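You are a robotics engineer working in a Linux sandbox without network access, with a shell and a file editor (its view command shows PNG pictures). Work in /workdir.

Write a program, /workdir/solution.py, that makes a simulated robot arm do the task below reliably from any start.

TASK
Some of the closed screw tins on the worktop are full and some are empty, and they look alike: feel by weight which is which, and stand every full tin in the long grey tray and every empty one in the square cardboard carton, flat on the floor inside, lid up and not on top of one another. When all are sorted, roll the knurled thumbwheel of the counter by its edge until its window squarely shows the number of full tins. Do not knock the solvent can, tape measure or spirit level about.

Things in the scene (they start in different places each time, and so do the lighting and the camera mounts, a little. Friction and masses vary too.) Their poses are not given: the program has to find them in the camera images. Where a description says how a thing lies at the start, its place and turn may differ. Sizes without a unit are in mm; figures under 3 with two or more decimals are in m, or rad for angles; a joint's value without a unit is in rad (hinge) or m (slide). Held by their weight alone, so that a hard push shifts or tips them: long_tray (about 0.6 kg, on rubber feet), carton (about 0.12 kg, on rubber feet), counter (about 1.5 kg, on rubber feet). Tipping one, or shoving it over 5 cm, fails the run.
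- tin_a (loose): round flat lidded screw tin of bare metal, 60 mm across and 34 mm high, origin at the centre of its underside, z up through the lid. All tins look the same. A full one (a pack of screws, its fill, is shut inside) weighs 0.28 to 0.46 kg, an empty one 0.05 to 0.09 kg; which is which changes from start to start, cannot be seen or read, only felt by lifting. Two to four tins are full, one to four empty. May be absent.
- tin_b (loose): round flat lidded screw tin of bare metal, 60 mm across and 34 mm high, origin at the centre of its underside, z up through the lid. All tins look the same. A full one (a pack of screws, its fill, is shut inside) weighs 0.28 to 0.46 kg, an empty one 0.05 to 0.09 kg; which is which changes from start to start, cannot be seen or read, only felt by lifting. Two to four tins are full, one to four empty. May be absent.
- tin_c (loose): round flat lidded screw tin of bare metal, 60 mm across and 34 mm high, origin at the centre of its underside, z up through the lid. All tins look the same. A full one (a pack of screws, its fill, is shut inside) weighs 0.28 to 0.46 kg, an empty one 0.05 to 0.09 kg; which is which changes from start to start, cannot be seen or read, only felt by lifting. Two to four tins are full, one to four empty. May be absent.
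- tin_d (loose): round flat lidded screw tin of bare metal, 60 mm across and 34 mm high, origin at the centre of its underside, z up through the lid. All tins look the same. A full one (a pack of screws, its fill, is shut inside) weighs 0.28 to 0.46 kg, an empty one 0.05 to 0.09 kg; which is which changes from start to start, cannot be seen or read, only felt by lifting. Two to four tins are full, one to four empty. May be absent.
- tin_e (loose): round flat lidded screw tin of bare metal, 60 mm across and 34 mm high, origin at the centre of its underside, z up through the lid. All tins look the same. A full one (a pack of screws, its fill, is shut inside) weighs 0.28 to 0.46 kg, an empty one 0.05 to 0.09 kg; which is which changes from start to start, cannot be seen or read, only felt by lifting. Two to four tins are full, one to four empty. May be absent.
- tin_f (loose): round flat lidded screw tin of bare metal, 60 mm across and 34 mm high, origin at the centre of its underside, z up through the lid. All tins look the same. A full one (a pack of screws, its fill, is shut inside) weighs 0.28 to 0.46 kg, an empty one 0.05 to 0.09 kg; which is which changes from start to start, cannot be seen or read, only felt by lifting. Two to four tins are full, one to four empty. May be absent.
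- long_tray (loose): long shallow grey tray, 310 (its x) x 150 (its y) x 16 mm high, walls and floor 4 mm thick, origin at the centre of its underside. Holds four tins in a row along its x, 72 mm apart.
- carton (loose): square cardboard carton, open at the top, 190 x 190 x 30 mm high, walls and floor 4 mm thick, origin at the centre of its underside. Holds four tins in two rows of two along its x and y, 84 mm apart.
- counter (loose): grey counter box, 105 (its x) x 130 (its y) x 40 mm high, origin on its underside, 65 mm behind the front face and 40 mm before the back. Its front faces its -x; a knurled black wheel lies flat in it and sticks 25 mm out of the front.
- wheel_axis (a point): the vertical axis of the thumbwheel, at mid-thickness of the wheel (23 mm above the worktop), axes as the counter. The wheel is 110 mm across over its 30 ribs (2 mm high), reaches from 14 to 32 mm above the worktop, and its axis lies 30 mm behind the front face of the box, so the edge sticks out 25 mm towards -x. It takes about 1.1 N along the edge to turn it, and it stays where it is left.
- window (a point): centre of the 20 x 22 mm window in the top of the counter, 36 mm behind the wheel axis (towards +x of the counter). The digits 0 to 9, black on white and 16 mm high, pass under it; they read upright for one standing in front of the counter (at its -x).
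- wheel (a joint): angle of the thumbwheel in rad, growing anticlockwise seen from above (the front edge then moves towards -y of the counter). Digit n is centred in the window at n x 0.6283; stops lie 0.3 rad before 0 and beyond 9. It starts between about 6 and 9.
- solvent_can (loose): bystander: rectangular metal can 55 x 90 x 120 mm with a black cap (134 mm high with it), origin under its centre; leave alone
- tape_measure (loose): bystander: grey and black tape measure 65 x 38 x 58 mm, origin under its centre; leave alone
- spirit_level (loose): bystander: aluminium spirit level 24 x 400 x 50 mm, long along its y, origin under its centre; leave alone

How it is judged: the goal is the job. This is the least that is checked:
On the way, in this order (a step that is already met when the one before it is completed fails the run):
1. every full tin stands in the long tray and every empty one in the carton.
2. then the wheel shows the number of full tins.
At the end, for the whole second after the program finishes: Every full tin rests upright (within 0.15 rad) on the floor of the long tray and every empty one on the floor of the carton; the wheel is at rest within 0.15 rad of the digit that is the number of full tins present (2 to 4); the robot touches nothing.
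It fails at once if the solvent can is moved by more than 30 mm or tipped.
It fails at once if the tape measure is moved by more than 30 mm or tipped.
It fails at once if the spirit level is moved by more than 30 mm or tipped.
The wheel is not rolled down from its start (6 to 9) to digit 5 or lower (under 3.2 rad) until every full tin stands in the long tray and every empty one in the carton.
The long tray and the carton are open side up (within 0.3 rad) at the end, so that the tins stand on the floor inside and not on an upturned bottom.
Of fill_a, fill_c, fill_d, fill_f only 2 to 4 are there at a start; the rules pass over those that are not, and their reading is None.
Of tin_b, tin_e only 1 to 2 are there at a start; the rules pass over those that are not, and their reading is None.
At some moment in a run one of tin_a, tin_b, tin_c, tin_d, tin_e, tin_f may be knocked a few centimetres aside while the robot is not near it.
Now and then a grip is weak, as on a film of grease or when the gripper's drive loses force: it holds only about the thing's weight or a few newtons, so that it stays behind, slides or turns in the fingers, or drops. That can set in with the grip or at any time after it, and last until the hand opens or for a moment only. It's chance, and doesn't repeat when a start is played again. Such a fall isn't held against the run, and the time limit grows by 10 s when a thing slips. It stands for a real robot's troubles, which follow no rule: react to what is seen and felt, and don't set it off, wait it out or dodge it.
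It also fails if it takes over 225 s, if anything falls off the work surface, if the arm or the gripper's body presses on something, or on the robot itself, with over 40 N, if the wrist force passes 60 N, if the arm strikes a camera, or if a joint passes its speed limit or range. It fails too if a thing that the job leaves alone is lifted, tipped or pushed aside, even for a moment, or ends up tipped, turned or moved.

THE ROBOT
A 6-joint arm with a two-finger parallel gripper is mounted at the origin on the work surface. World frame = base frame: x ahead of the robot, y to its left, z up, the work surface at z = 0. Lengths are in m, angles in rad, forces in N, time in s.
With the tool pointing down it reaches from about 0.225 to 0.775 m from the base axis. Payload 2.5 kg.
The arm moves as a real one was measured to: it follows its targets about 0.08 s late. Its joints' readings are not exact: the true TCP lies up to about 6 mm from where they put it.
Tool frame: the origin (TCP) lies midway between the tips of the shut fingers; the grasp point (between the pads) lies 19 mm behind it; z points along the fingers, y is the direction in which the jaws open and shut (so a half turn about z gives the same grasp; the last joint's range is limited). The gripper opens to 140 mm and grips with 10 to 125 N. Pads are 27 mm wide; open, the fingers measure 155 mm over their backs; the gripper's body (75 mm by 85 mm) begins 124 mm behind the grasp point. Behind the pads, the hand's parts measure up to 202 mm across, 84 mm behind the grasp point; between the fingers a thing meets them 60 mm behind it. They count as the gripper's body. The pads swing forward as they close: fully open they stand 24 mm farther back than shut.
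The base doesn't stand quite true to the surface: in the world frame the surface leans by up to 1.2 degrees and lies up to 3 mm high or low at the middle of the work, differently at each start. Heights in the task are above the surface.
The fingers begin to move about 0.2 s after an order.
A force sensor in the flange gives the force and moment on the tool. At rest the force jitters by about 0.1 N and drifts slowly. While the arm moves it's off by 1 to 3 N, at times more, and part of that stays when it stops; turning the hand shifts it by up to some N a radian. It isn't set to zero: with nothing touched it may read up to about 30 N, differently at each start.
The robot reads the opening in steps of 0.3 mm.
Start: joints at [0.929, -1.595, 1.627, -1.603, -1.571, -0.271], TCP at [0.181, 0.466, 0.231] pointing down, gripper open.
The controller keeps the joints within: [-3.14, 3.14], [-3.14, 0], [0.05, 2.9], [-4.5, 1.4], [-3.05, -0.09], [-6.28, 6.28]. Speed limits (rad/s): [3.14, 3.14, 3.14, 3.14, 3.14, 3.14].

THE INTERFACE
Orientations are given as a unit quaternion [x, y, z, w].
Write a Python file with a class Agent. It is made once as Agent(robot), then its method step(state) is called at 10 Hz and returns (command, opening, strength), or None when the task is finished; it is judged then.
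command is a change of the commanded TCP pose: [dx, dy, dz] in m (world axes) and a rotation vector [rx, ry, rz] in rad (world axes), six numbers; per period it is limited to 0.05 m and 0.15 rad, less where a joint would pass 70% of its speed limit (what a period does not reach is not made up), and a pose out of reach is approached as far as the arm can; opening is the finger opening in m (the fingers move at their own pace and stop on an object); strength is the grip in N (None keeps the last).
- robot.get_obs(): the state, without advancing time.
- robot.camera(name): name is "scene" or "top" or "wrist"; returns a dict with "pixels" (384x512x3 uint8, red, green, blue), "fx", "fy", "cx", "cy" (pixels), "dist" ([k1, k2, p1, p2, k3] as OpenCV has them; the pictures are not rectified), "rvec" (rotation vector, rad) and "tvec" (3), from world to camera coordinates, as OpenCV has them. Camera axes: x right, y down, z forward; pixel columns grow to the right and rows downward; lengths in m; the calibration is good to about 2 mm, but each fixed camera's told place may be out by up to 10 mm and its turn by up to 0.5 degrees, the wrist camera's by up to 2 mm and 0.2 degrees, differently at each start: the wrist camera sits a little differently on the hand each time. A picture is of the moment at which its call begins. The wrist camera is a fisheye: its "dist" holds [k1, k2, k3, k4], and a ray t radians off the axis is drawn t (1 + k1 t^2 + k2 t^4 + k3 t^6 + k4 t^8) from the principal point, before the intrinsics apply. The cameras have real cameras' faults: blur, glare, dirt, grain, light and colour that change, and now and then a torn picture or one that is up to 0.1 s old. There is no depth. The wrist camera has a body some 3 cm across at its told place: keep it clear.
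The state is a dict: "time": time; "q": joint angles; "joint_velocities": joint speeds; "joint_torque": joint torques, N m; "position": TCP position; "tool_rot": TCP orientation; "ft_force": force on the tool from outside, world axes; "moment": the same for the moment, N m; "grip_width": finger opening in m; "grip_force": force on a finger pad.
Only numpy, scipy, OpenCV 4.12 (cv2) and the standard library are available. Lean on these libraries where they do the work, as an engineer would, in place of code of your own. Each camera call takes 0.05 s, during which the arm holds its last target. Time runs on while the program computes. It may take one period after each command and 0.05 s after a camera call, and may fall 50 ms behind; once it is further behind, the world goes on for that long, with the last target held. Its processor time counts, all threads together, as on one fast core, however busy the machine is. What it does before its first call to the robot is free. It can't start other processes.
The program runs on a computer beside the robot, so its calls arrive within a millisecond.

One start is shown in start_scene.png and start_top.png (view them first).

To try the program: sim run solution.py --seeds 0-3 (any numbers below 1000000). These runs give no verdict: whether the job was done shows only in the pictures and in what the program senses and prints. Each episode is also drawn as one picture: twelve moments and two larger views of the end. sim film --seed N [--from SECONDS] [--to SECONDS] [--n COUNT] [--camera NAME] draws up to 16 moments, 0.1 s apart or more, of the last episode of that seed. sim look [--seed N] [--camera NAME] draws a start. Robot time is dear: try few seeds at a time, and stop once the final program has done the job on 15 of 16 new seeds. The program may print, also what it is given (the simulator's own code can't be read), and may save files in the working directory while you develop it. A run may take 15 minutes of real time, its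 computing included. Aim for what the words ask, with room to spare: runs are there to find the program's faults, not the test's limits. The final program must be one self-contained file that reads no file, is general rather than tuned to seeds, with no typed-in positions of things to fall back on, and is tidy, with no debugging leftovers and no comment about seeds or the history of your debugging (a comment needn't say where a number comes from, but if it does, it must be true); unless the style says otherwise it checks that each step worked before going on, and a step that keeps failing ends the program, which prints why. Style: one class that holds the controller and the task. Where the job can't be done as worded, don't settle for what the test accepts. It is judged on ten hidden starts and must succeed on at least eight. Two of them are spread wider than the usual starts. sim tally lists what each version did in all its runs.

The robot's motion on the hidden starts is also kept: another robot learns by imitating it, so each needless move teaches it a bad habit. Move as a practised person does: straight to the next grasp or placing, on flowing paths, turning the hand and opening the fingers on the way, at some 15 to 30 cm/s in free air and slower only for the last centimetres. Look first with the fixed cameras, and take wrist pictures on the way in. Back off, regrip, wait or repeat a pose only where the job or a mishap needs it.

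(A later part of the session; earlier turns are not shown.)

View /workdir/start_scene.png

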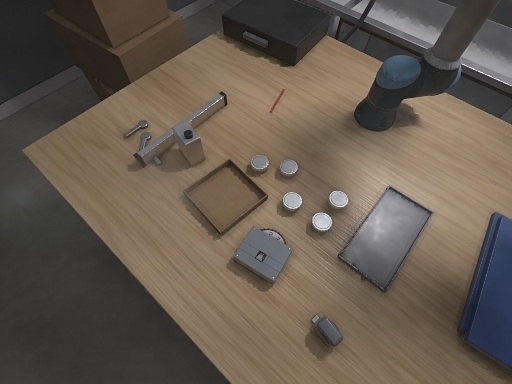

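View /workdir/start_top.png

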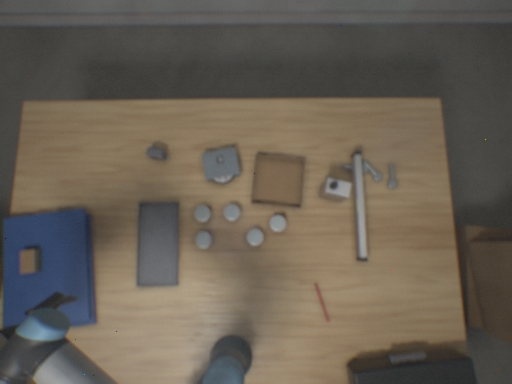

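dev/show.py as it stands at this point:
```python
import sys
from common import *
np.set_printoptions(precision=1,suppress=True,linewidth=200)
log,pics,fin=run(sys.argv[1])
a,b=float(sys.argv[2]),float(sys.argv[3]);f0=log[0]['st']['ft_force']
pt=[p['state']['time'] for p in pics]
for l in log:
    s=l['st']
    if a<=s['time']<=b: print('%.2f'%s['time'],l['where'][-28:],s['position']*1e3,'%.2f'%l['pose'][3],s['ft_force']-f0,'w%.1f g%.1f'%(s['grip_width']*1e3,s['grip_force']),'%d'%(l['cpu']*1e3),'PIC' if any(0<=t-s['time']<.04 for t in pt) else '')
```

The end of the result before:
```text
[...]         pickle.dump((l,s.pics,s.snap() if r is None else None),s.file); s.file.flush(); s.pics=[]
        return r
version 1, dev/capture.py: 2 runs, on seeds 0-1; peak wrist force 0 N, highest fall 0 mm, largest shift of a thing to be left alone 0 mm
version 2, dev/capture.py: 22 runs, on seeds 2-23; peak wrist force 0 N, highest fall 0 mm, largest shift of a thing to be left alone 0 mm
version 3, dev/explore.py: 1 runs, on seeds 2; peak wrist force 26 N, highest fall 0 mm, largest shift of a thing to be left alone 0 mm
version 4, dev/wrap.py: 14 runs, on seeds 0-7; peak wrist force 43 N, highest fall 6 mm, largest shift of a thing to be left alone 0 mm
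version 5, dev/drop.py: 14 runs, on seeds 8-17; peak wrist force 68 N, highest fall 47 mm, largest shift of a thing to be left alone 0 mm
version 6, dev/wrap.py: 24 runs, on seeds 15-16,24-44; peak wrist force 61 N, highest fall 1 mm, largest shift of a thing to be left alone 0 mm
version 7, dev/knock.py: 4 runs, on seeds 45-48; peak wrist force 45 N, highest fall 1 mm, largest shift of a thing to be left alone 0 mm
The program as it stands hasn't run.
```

```bash
cd /workdir/dev && cat rp.py mq.py ed.py; python3 rp.py 24 39 42; python3 show.py 24 37.5 44
```

View /workdir/dev/a.png

```text
import sys,copy
from common import *
exec(open('/workdir/solution.py').read())
_fit=fit_outline;calls=[]
def fit_outline(v,o,pos,yaw,z,*a):
    f=_fit(v,o,pos,yaw,z,*a);calls.append((v,o,pos,z,f));return f
def replay(p):
    class R:
        def camera(s,n): return p['cam']
        def get_obs(s): return p['state']
    a=Agent(R());a.__dict__.update(copy.deepcopy(p['before']));calls.clear();a.look();return a
def draw(p):
    a=replay(p);im=cv2.resize(p['cam']['pixels'],None,fx=1.25,fy=1.25)
    for v,o,pos,z,f in calls:
        col=(0,255,0) if f.quality>.8 else (255,255,0) if f.quality>.5 else (255,0,0)
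        U=project(v,to_world(f,o.points),f.z)*1.25+.125
        for u in U: cv2.circle(im,tuple(int(round(x)) for x in u),0,col,-1)
        cv2.putText(im,'%s%.2f %.1f %+d'%('' if o.grey else 'e',f.quality,f.seen,1e3*(f.z-z)),tuple(int(x) for x in U[0]-[30,3]),0,.38,(0,0,255),1)
    cv2.putText(im,'%.1f'%p['state']['time'],(5,15),0,.5,(255,255,255),1)
    return im[:400,80:560]
if __name__=='__main__':
    log,pics,fin=run(sys.argv[1])
    ps=[p for p in pics if p['name']=='wrist' and float(sys.argv[2])<=p['state']['time']<=float(sys.argv[3])]
    save('a',grid([draw(p) for p in ps[:16]],4))
import sys
from common import *
for s in sys.argv[1:]:
    log,pics,fin=run(s);ev=[]
    for p,q in zip(pics,pics[1:]):
        if p['name']!='wrist':continue
        a,b=p['before'],q['before']
        for k,(t,u) in enumerate(zip(a['tins'],b['tins'])):
            if t is not a['held'] and u is not b['held'] and abs(t.pos-u.pos)>.016: ev.append('jump%d@%.1f:%d'%(k,p['state']['time'],1e3*abs(t.pos-u.pos)))
    Z=np.array([l['pose'] for l in log]);W=[l['where'] for l in log];T=np.array([l['st']['time'] for l in log]);dz=np.diff(Z[:,2])
    for i in range(3,len(dz)):
        if W[i+1].endswith('travel') and W[i-2]==W[i+1] and dz[i]>.001 and dz[i-1]<=.001 and dz[i-3:i].min()<-.002: ev.append('replan@%.1f'%T[i])
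    v=np.linalg.norm(np.diff([l['st']['position'] for l in log],axis=0),axis=1)/np.diff(T)
    print(s,'vmax %.2f'%v.max(),'zmax %.3f'%Z[30:,2].max(),'stalls',[(round(T[i],1),round(x,2)) for i,x in enumerate(np.diff(T)) if x>.21 and i],'creep %.1f'%(.1*sum('creep' in w for w in W)),'dial %.1f'%(T[-1]-T[[w.startswith('dial') for w in W].index(True)]),*ev)
def sub(f,a,b):
    s=open(f).read(); assert s.count(a)==1,(f,s.count(a),a); open(f,'w').write(s.replace(a,b))
def between(f,a,b,new):
    s=open(f).read(); i=s.index(a); j=s.index(b,i) if b else len(s); open(f,'w').write(s[:i]+new+s[j:])
37.54 place/creep_down [ 513.7 -325.9   21.4] -0.95 [ 2.4  1.3 -0.2] w58.7 g16.2 0 
37.64 place/creep_down [ 513.7 -325.9   20.3] -0.95 [ 1.8  1.3 -0.6] w58.7 g16.2 0 
37.74 place/creep_down [ 513.8 -325.9   19.1] -0.95 [ 2.5  1.6 -0.8] w58.7 g16.2 0 
37.84 place/creep_down [ 513.7 -325.9   17.9] -0.95 [ 2.4  1.1 -0.3] w58.7 g16.2 0 
37.94 place/creep_down [ 513.7 -325.9   16.7] -0.95 [ 2.8  1.2 -0.4] w58.7 g16.2 0 
38.04 place/creep_down [ 513.7 -325.9   15.5] -0.95 [ 2.7  1.1 -0. ] w58.7 g16.2 0 
38.14 place/creep_down [ 513.7 -325.9   14.3] -0.95 [2.1 0.4 0.3] w58.7 g16.2 0 
38.24 place/creep_down [ 513.7 -325.9   13.1] -0.95 [2.4 0.7 0.4] w58.7 g16.3 0 
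38.34 lace/creep_down/stop_sinking [ 514.  -326.2   12.5] -0.95 [-0.9  3.7 15.7] w58.7 g17.2 0 
38.44 place/let_go/open_fingers [ 514.1 -326.3   12.6] -0.95 [0.7 2.  9.5] w58.7 g16.8 0 
38.54 place/let_go/open_fingers [ 514.  -326.2   12.9] -0.95 [3.1 0.4 2.5] w58.7 g16.4 0 
38.64 place/let_go/open_fingers [ 514.  -326.2   12.9] -0.95 [3.2 0.3 2.9] w58.7 g16.4 0 
38.74 pick/reach_for/travel [ 513.8 -326.    12.5] -0.95 [2.7 1.  0.7] w75.6 g0.0 63 PIC
38.89 pick/reach_for/travel [ 513.6 -325.8   13.7] -0.95 [ 2.4  1.6 -0.1] w75.9 g0.0 0 
38.99 pick/reach_for/travel [ 513.6 -325.8   19.6] -0.95 [ 2.3  0.9 -0.7] w75.9 g0.0 0 
39.09 pick/reach_for/travel [ 513.1 -324.3   31.5] -0.95 [ 3.2  1.4 -0.7] w75.9 g0.0 0 
39.19 pick/reach_for/travel [ 511.  -317.2   46.7] -0.94 [ 3.6 -0.9  1.1] w75.9 g0.0 0 
39.29 pick/reach_for/travel [ 506.3 -301.8   60.8] -0.93 [3.7 0.3 1.7] w75.9 g0.0 0 
39.39 pick/reach_for/travel [ 499.8 -280.4   70.2] -0.92 [0.9 1.  0.4] w87.8 g0.0 0 
39.49 pick/reach_for/travel [ 492.1 -255.9   73.5] -0.91 [0.7 2.  1.4] w88.1 g0.0 0 
39.59 pick/reach_for/travel [ 484.3 -231.    72.9] -0.91 [3.2 1.  0.2] w88.1 g0.0 0 
39.69 pick/reach_for/travel [ 477.1 -207.7   69.2] -0.90 [ 2.3  1.8 -0.3] w88.1 g0.0 55 PIC
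39.84 pick/reach_for/travel [ 470.8 -187.7   61.2] -0.90 [1.9 0.  1.8] w88.1 g0.0 0 
39.94 pick/reach_for/travel [ 467.5 -177.3   50.7] -0.90 [2.1 1.3 0.5] w88.1 g0.0 63 PIC
40.09 pick/reach_for/travel [ 466.2 -173.1   37.9] -0.90 [3.2 1.  2. ] w88.1 g0.0 0 
40.19 pick/reach_for/travel [ 466.  -173.    26.9] -0.90 [2.9 0.5 0.2] w88.1 g0.0 0 
40.29 pick/reach_for/travel [ 465.8 -173.    17.5] -0.90 [2.1 0.7 0.2] w88.1 g0.0 0 
40.39 pick/reach_for [ 465.8 -173.    11.8] -0.90 [2.  0.9 0.2] w88.1 g0.0 0 
40.49 pick/search/open_fingers [ 465.8 -172.9    9.8] -0.90 [1.6 1.2 0.4] w88.1 g0.0 52 PIC
40.64 pick/reach_for/travel [ 465.9 -173.     9.7] -0.90 [1.4 1.4 0.1] w88.1 g0.0 110 PIC
40.79 pick/reach_for/travel [ 465.7 -172.9   11.2] -0.90 [ 2.   1.4 -0.8] w88.1 g0.0 0 
40.89 pick/reach_for/travel [ 465.5 -173.1   18. ] -0.90 [ 2.4  1.4 -2.1] w88.1 g0.0 0 
40.99 pick/reach_for/travel [ 465.3 -174.    28.8] -0.90 [ 2.6  3.1 -0.4] w88.1 g0.0 37 PIC
41.14 pick/reach_for/travel [ 464.8 -175.3   34.7] -0.90 [ 2.6  1.3 -0.7] w88.1 g0.0 0 
41.24 pick/reach_for/travel [ 464.5 -175.6   29.3] -0.90 [2.2 0.2 2. ] w88.1 g0.0 0 
41.34 pick/reach_for/travel [ 464.2 -175.5   19.8] -0.90 [2.9 1.8 0.7] w88.1 g0.0 0 
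41.44 pick/reach_for [ 464.  -175.4   12.8] -0.90 [3.  1.4 0.2] w88.1 g0.0 0 
41.54 pick/close_on_tin [ 464.  -175.4   10.2] -0.90 [ 2.7  1.6 -0. ] w88.1 g0.0 36 PIC
41.69 pick/close_on_tin [ 464.2 -175.5   10. ] -0.90 [2.6 0.8 0. ] w88.1 g0.0 0 
41.79 pick/close_on_tin [ 464.2 -175.5   10. ] -0.90 [2.5 1.3 0.2] w88.1 g0.0 0 
41.89 pick/close_on_tin [ 464.2 -175.5   10. ] -0.90 [2.8 1.3 0.1] w65.6 g0.1 0 
41.99 pick/move/finish [ 464.4 -175.6   10.3] -0.90 [2.2 1.2 3.8] w59.8 g15.7 0 
42.09 pick/move/finish [ 464.  -175.3   11.6] -0.90 [ 1.8  1.9 -1.3] w59.8 g16.2 0 
42.19 pick/move/finish [ 463.9 -175.3   18.7] -0.90 [ 1.9  3.2 -1.6] w59.8 g16.2 0 
42.29 pick/move/finish [ 464.2 -175.4   31. ] -0.90 [ 2.7  1.7 -0.7] w59.8 g16.2 0 
42.39 pick/steady_load [ 464.4 -175.6   41.7] -0.90 [1.7 0.6 0.1] w59.8 g16.2 0 
42.49 pick/steady_load [ 464.4 -175.6   45.8] -0.90 [ 2.6  1.4 -1.1] w59.8 g16.2 29 PIC
42.64 pick/steady_load [ 464.2 -175.5   46. ] -0.90 [ 2.7  1.3 -1.3] w59.8 g16.2 0 
42.74 pick/steady_load [ 464.1 -175.5   46. ] -0.90 [ 2.7  0.9 -1.2] w59.8 g16.2 0 
42.84 place/travel [ 464.1 -175.5   46. ] -0.90 [ 2.8  0.9 -1.2] w59.8 g16.2 5 
42.94 place/travel [ 464.  -175.4   47.2] -0.90 [ 2.6  0.9 -2.6] w59.8 g16.2 0 
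43.04 place/travel [ 463.9 -175.3   52.8] -0.90 [ 1.4  2.8 -2.3] w59.8 g16.2 1 
43.14 place/travel [ 465.2 -176.7   62.5] -0.90 [ 1.2  1.3 -0.1] w59.8 g16.2 0 
43.24 place/travel [ 470.4 -182.8   70.9] -0.91 [ 1.4  3.  -1.9] w59.8 g16.2 0 
43.34 place/travel [ 480.9 -195.4   74.4] -0.91 [ 2.1  1.7 -2.3] w59.8 g16.2 0 
43.44 place/travel [ 495.2 -212.8   74.6] -0.92 [ 2.   0.4 -0.1] w59.8 g16.2 0 
43.54 place/travel [ 511.6 -232.7   74.5] -0.92 [ 3.8  0.9 -1. ] w59.8 g16.2 0 
43.64 place/travel [ 528.4 -253.1   74.5] -0.92 [ 0.5  1.4 -0.7] w59.8 g16.2 0 
43.74 place/travel [ 545.3 -273.5   74.4] -0.93 [ 2.1  1.2 -2.3] w59.8 g16.2 0 
43.84 place/travel [ 562.  -293.8   74.4] -0.93 [ 0.7 -0.  -0.2] w59.8 g16.2 0 
43.94 place/travel [ 577.8 -313.    73.7] -0.93 [ 1.4  2.1 -1.8] w59.8 g16.2 61 PIC
```

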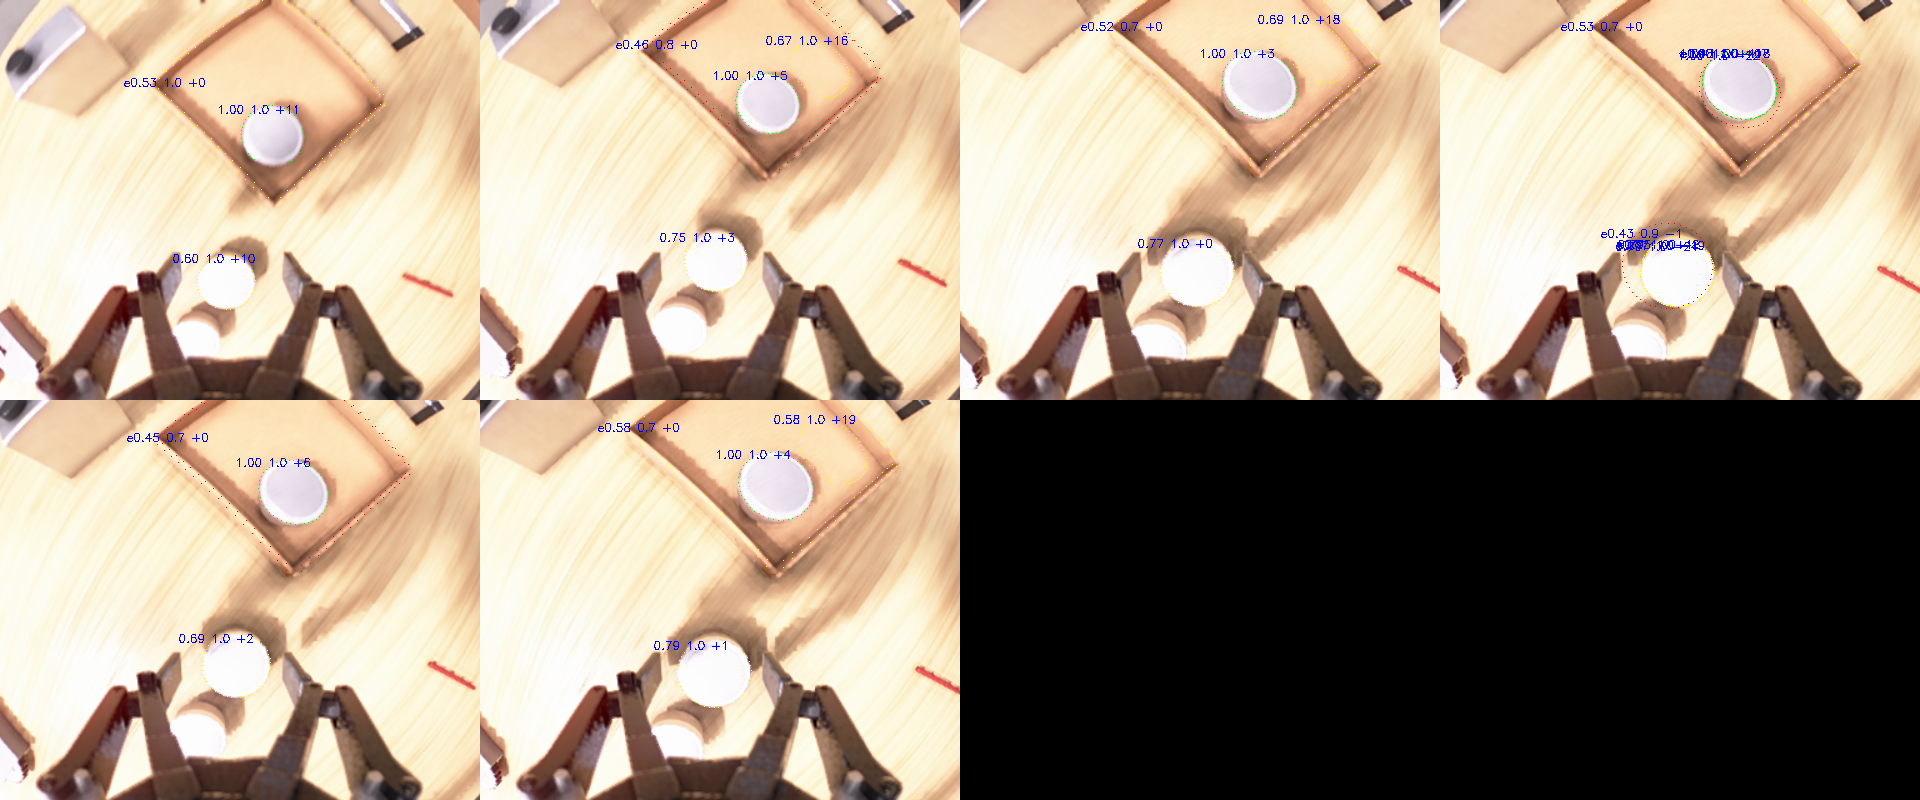

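```bash
cd /workdir/dev && cat common.py; cat > off.py <<'E'
import sys
from common import *
np.set_printoptions(precision=0,suppress=True,linewidth=200)
for s in range(24,49):
    try: log,pics,fin=run(str(s))
    except Exception as e: continue
    if fin is None: continue
    w=[p for p in pics if p['name']=='wrist']
    a=w[0]['before']
    d=[u.origin-t.pos for t,u in zip(a['tins'],fin['tins'])]
    e=[fin['things'][n].pos-a['things'][n].pos for n in('tray','carton','counter')]
    d=np.array(d+e)*1e3; m=np.median(d.real)+1j*np.median(d.imag)
    print(s,'mean %5.1f'%abs(m),'resid',abs(d-m),'raw',abs(d))
E
python3 off.py; python3 mq.py $(seq 24 48)
```

```text
import pickle, numpy as np, cv2
from scipy.spatial.transform import Rotation as Rot
def load(i): return pickle.load(open('/workdir/dev/data/s%d.pkl'%i,'rb'))
def proj(c,P):
    P=np.asarray(P,float); sh=P.shape[:-1]
    Q=P.reshape(-1,3)@Rot.from_rotvec(c['rvec']).as_matrix().T+c['tvec']
    d=c['dist']
    if len(d)==4:
        r=np.hypot(Q[:,0],Q[:,1])+1e-12; t=np.arctan2(r,Q[:,2]); t2=t*t
        s=t*(1+t2*(d[0]+t2*(d[1]+t2*(d[2]+t2*d[3]))))/r
        x,y=Q[:,0]*s,Q[:,1]*s
    else:
        a,b=Q[:,0]/Q[:,2],Q[:,1]/Q[:,2]; r2=a*a+b*b
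        k=1+r2*(d[0]+r2*(d[1]+r2*d[4]))
        x=a*k+2*d[2]*a*b+d[3]*(r2+2*a*a); y=b*k+d[2]*(r2+2*b*b)+2*d[3]*a*b
    return np.stack([x*c['fx']+c['cx'],y*c['fy']+c['cy']],-1).reshape(*sh,2)
def ortho(c,z,x0=0.1,x1=0.95,y0=-0.6,y1=0.6,res=0.002):
    xs=np.arange(x1,x0,-res); ys=np.arange(y1,y0,-res)
    X,Y=np.meshgrid(xs,ys,indexing='ij')
    uv=proj(c,np.stack([X,Y,np.full_like(X,z)],-1)).astype(np.float32)
    return cv2.remap(c['pixels'],uv[...,0],uv[...,1],cv2.INTER_CUBIC)
def save(n,im): cv2.imwrite('/workdir/dev/'+n+'.png',im[...,::-1])
def grid(ims,n):
    while len(ims)%n: ims=ims+[ims[0]*0]
    return np.vstack([np.hstack(ims[i:i+n]) for i in range(0,len(ims),n)])

def run(s):
    f=open('/workdir/dev/data/r%s.pkl'%s,'rb');x=pickle.load(f)
    if isinstance(x[0],list): return x
    log,pics=[],[]
    while True:
        log.append(x[0]);pics+=x[1];fin=x[2]
        try: x=pickle.load(f)
        except Exception: break
    return log,pics,fin or pics[-1]['before']
24 mean   9.9 resid [ 2.  6.  1.  2.  7. 11.  5. 10.  1.] raw [12.  5. 10.  8. 14. 18. 12. 18.  9.]
25 mean   8.2 resid [2. 1. 4. 2. 1. 9. 4. 6. 4.] raw [ 9.  9.  6. 10.  8.  7. 10. 11. 10.]
26 mean   5.0 resid [ 5.  3.  1.  9.  3.  4.  8. 11.  7.] raw [ 4.  7.  5. 11.  4.  3.  7. 13. 12.]
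27 mean   3.5 resid [0. 2. 3. 1. 4. 2. 5. 7. 2.] raw [3. 3. 7. 4. 7. 5. 3. 8. 2.]
28 mean  11.8 resid [2. 1. 2. 1. 4. 4. 6. 7. 2.] raw [10. 10. 11. 13. 10. 14. 12. 17. 13.]
29 mean   2.1 resid [1. 1. 2. 2. 1. 5. 6. 2.] raw [1. 3. 4. 1. 3. 7. 5. 4.]
30 mean   5.2 resid [3. 2. 4. 5. 3. 8. 4. 5.] raw [8. 6. 9. 3. 4. 8. 4. 8.]
31 mean   0.8 resid [2. 3. 2. 2. 5. 1. 5. 2.] raw [2. 3. 3. 2. 4. 2. 5. 3.]
32 mean  10.4 resid [1. 1. 3. 2. 3. 1. 0. 2.] raw [10. 10.  8. 12.  8. 11. 11. 12.]
33 mean   4.3 resid [5. 4. 4. 2. 0. 3. 4. 3.] raw [8. 7. 8. 4. 4. 6. 0. 7.]
34 mean   5.2 resid [1. 1. 2. 2. 3. 4. 3. 7. 2.] raw [6. 4. 5. 6. 7. 2. 8. 2. 7.]
35 mean   2.7 resid [3. 1. 1. 1. 5. 5. 3. 3.] raw [5. 4. 2. 3. 2. 7. 0. 5.]
36 mean   7.2 resid [5. 0. 3. 3. 1. 3. 4. 8. 1.] raw [ 8.  7.  6.  9.  6.  4.  5. 14.  8.]
37 mean   5.2 resid [ 1.  1.  1.  1.  3. 10.  2.  2.] raw [6. 6. 5. 6. 3. 7. 4. 7.]
38 mean   3.9 resid [2. 3. 3. 3. 1. 4. 4. 2.] raw [3. 6. 3. 3. 4. 6. 4. 5.]
39 mean   0.7 resid [3. 4. 6. 2. 0. 3. 1. 5. 1.] raw [2. 5. 6. 1. 1. 3. 0. 5. 1.]
40 mean   6.0 resid [3. 2. 3. 2. 4. 6. 3. 1.] raw [4. 8. 3. 6. 4. 9. 8. 7.]
41 mean   9.2 resid [1. 2. 3. 2. 1. 2. 4. 2.] raw [ 9. 10. 10. 10. 11.  8. 13.  9.]
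42 mean   3.5 resid [1. 1. 2. 0. 1. 1. 1. 3.] raw [4. 4. 1. 4. 5. 5. 4. 3.]
43 mean   9.4 resid [0. 2. 1. 2. 5. 2. 3. 2. 3.] raw [10.  9. 10.  9.  5. 11.  8.  9.  8.]
44 mean   5.6 resid [ 1.  1.  2.  4.  1. 10.  2.  3.] raw [ 7.  5.  7.  1.  7. 12.  6.  6.]
45 mean   1.2 resid [3. 3. 2. 1. 2. 2. 5. 5. 3.] raw [3. 4. 3. 2. 2. 2. 6. 5. 3.]
46 mean   2.6 resid [0. 0. 4. 5. 5. 6. 8. 9. 4.] raw [ 2.  3.  4.  7.  2.  7. 10.  7.  6.]
47 mean   4.3 resid [1. 3. 2. 2. 2. 2. 6. 1.] raw [ 5.  3.  6.  4.  6.  3. 10.  3.]
48 mean   9.0 resid [ 4.  7.  3.  3.  3.  1. 10.  2.  0.] raw [12. 14.  6.  6.  7. 10. 19.  7.  9.]
24 vmax 0.30 zmax 0.081 stalls [(np.float64(52.4), np.float64(0.25))] creep 8.0 dial 12.8 replan@40.5
25 vmax 0.30 zmax 0.080 stalls [(np.float64(41.5), np.float64(0.25))] creep 3.1 dial 12.9
26 vmax 0.30 zmax 0.075 stalls [(np.float64(40.3), np.float64(0.25))] creep 3.6 dial 11.4
27 vmax 0.30 zmax 0.082 stalls [(np.float64(41.2), np.float64(0.25))] creep 3.6 dial 12.5
28 vmax 0.31 zmax 0.081 stalls [(np.float64(38.5), np.float64(0.25))] creep 2.6 dial 10.3
29 vmax 0.30 zmax 0.081 stalls [(np.float64(33.0), np.float64(0.25))] creep 3.4 dial 15.0
30 vmax 0.30 zmax 0.076 stalls [(np.float64(33.9), np.float64(0.25))] creep 2.8 dial 12.5
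31 vmax 0.30 zmax 0.080 stalls [(np.float64(36.2), np.float64(0.25))] creep 3.4 dial 14.0
32 vmax 0.29 zmax 0.078 stalls [(np.float64(34.6), np.float64(0.25))] creep 3.2 dial 15.4 jump4@23.4:18
33 vmax 0.31 zmax 0.075 stalls [(np.float64(38.4), np.float64(0.25))] creep 4.6 dial 9.2
34 vmax 0.30 zmax 0.076 stalls [(np.float64(44.4), np.float64(0.25))] creep 4.0 dial 11.4
35 vmax 0.30 zmax 0.081 stalls [(np.float64(38.2), np.float64(0.25))] creep 4.4 dial 9.9
36 vmax 0.31 zmax 0.079 stalls [(np.float64(40.0), np.float64(0.25))] creep 3.2 dial 13.2
37 vmax 0.30 zmax 0.082 stalls [(np.float64(35.2), np.float64(0.25))] creep 2.4 dial 14.4
38 vmax 0.30 zmax 0.079 stalls [(np.float64(34.1), np.float64(0.25))] creep 2.9 dial 10.6
39 vmax 0.29 zmax 0.084 stalls [(np.float64(42.5), np.float64(0.25))] creep 4.8 dial 13.9
40 vmax 0.30 zmax 0.081 stalls [(np.float64(33.9), np.float64(0.25))] creep 4.2 dial 14.3
41 vmax 0.30 zmax 0.085 stalls [(np.float64(35.5), np.float64(0.25))] creep 2.3 dial 12.5
42 vmax 0.30 zmax 0.083 stalls [(np.float64(35.6), np.float64(0.25))] creep 2.9 dial 10.0
43 vmax 0.31 zmax 0.081 stalls [(np.float64(41.7), np.float64(0.25))] creep 3.6 dial 12.7 jump4@40.5:28
44 vmax 0.30 zmax 0.101 stalls [(np.float64(38.4), np.float64(0.25))] creep 3.1 dial 10.2
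45 vmax 0.30 zmax 0.078 stalls [(np.float64(43.3), np.float64(0.25))] creep 2.7 dial 15.1 jump2@10.5:30 jump2@13.2:26 jump4@15.1:39 jump4@16.6:35 jump4@24.7:29 jump4@27.0:27
46 vmax 0.30 zmax 0.077 stalls [(np.float64(47.7), np.float64(0.33))] creep 3.0 dial 14.0 jump5@10.2:29 jump1@15.2:40 jump1@16.8:45 jump4@17.9:29 jump5@21.1:29 jump4@32.2:29 replan@16.8
47 vmax 0.30 zmax 0.078 stalls [(np.float64(36.0), np.float64(0.25))] creep 4.4 dial 11.0 jump3@9.5:29 jump3@12.1:28 jump2@15.6:39 jump2@16.9:36 jump4@31.1:30
48 vmax 0.29 zmax 0.078 stalls [(np.float64(44.7), np.float64(0.25))] creep 3.2 dial 13.1 jump1@9.7:29 jump1@11.9:30 jump5@14.3:40 jump5@16.0:54 jump5@23.2:28 jump5@24.1:32 replan@2.4
```

```bash
cd /workdir/dev && cat > jv.py <<'E'
from common import *
np.set_printoptions(precision=2,suppress=True,linewidth=200)
for s in range(24,49):
    log,pics,fin=run(str(s))
    V=np.array([l['st']['joint_velocities'] for l in log]);P=np.array([l['st']['position'] for l in log]);Q=np.array([l['st']['q'] for l in log])
    r=np.hypot(*P[:,:2].T)
    k=[i for i,l in enumerate(log) if 'steady_load' in l['where'] and 'steady_load' not in log[i+1]['where']]
    d=np.array([log[i]['pose'][:3]-P[i] for i in k])*1e3
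    print(s,abs(V).max(0),'r %.3f %.3f'%(r.min(),r.max()),'q3 %.2f'%Q[:,2].min(),'err',abs(d).max(0),'vrest %.3f'%abs(V[k]).max(),'cyaw %.2f'%fin['things']['counter'].yaw)
E
python3 jv.py
```

```text
24 [0.68 0.54 0.77 0.39 0.01 1.39] r 0.418 0.691 q3 1.41 err [0.27 0.15 0.38] vrest 0.001 cyaw 6.08
25 [0.67 0.52 0.62 0.44 0.01 1.35] r 0.414 0.668 q3 1.50 err [0.31 0.13 0.32] vrest 0.001 cyaw 0.41
26 [0.67 0.63 0.79 0.41 0.01 1.4 ] r 0.421 0.724 q3 1.28 err [0.29 0.1  0.35] vrest 0.001 cyaw 0.16
27 [0.66 0.45 0.53 0.42 0.02 1.4 ] r 0.401 0.660 q3 1.51 err [0.28 0.1  0.31] vrest 0.001 cyaw 5.83
28 [0.63 0.51 0.69 0.4  0.03 1.49] r 0.448 0.716 q3 1.31 err [0.32 0.04 0.4 ] vrest 0.002 cyaw 6.12
29 [0.59 0.43 0.56 0.43 0.01 1.46] r 0.467 0.737 q3 1.22 err [0.31 0.08 0.36] vrest 0.002 cyaw 0.30
30 [0.6  0.43 0.46 0.42 0.06 1.41] r 0.413 0.623 q3 1.63 err [0.27 0.12 0.32] vrest 0.001 cyaw 6.15
31 [0.69 0.4  0.57 0.43 0.01 1.36] r 0.398 0.695 q3 1.39 err [0.22 0.16 0.3 ] vrest 0.002 cyaw 0.64
32 [0.67 0.43 0.51 0.43 0.02 1.39] r 0.406 0.626 q3 1.63 err [0.26 0.17 0.35] vrest 0.001 cyaw 0.25
33 [0.62 0.49 0.71 0.41 0.01 1.29] r 0.453 0.781 q3 1.05 err [0.3  0.11 0.4 ] vrest 0.001 cyaw 0.04
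34 [0.63 0.4  0.47 0.41 0.04 1.35] r 0.442 0.646 q3 1.56 err [0.32 0.12 0.35] vrest 0.002 cyaw 6.15
35 [0.73 0.42 0.42 0.43 0.01 1.14] r 0.380 0.641 q3 1.56 err [0.3  0.14 0.31] vrest 0.002 cyaw 6.19
36 [0.7  0.52 0.58 0.41 0.05 1.4 ] r 0.406 0.637 q3 1.59 err [0.26 0.1  0.3 ] vrest 0.002 cyaw 0.01
37 [0.65 0.39 0.5  0.4  0.01 1.4 ] r 0.420 0.683 q3 1.45 err [0.24 0.1  0.3 ] vrest 0.001 cyaw 0.12
38 [0.58 0.44 0.5  0.38 0.01 1.41] r 0.479 0.686 q3 1.42 err [0.24 0.05 0.26] vrest 0.001 cyaw 6.23
39 [0.6  0.44 0.56 0.44 0.03 1.57] r 0.434 0.668 q3 1.49 err [0.26 0.16 0.31] vrest 0.001 cyaw 6.13
40 [0.64 0.6  0.68 0.41 0.01 1.4 ] r 0.424 0.673 q3 1.45 err [0.32 0.14 0.32] vrest 0.001 cyaw -0.03
41 [0.64 0.43 0.59 0.4  0.03 1.44] r 0.436 0.673 q3 1.46 err [0.3  0.09 0.49] vrest 0.001 cyaw 0.19
42 [0.65 0.38 0.49 0.5  0.01 1.55] r 0.405 0.668 q3 1.47 err [0.26 0.12 0.33] vrest 0.002 cyaw 0.19
43 [0.62 0.44 0.6  0.41 0.01 1.4 ] r 0.426 0.684 q3 1.42 err [0.26 0.13 0.47] vrest 0.001 cyaw 0.25
44 [0.66 0.51 0.64 0.45 0.03 1.32] r 0.414 0.763 q3 1.11 err [0.27 0.09 0.35] vrest 0.002 cyaw 6.13
45 [0.66 0.4  0.4  0.48 0.01 1.4 ] r 0.409 0.637 q3 1.58 err [0.29 0.12 0.28] vrest 0.001 cyaw 0.08
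46 [0.66 0.52 0.69 0.42 0.03 1.42] r 0.423 0.732 q3 1.24 err [0.24 0.1  0.29] vrest 0.002 cyaw 0.38
47 [0.66 0.45 0.5  0.44 0.01 1.4 ] r 0.422 0.682 q3 1.46 err [0.31 0.02 0.31] vrest 0.002 cyaw -0.03
48 [0.69 0.54 0.65 0.4  0.07 1.4 ] r 0.398 0.664 q3 1.51 err [0.24 0.1  0.37] vrest 0.001 cyaw 0.16
```

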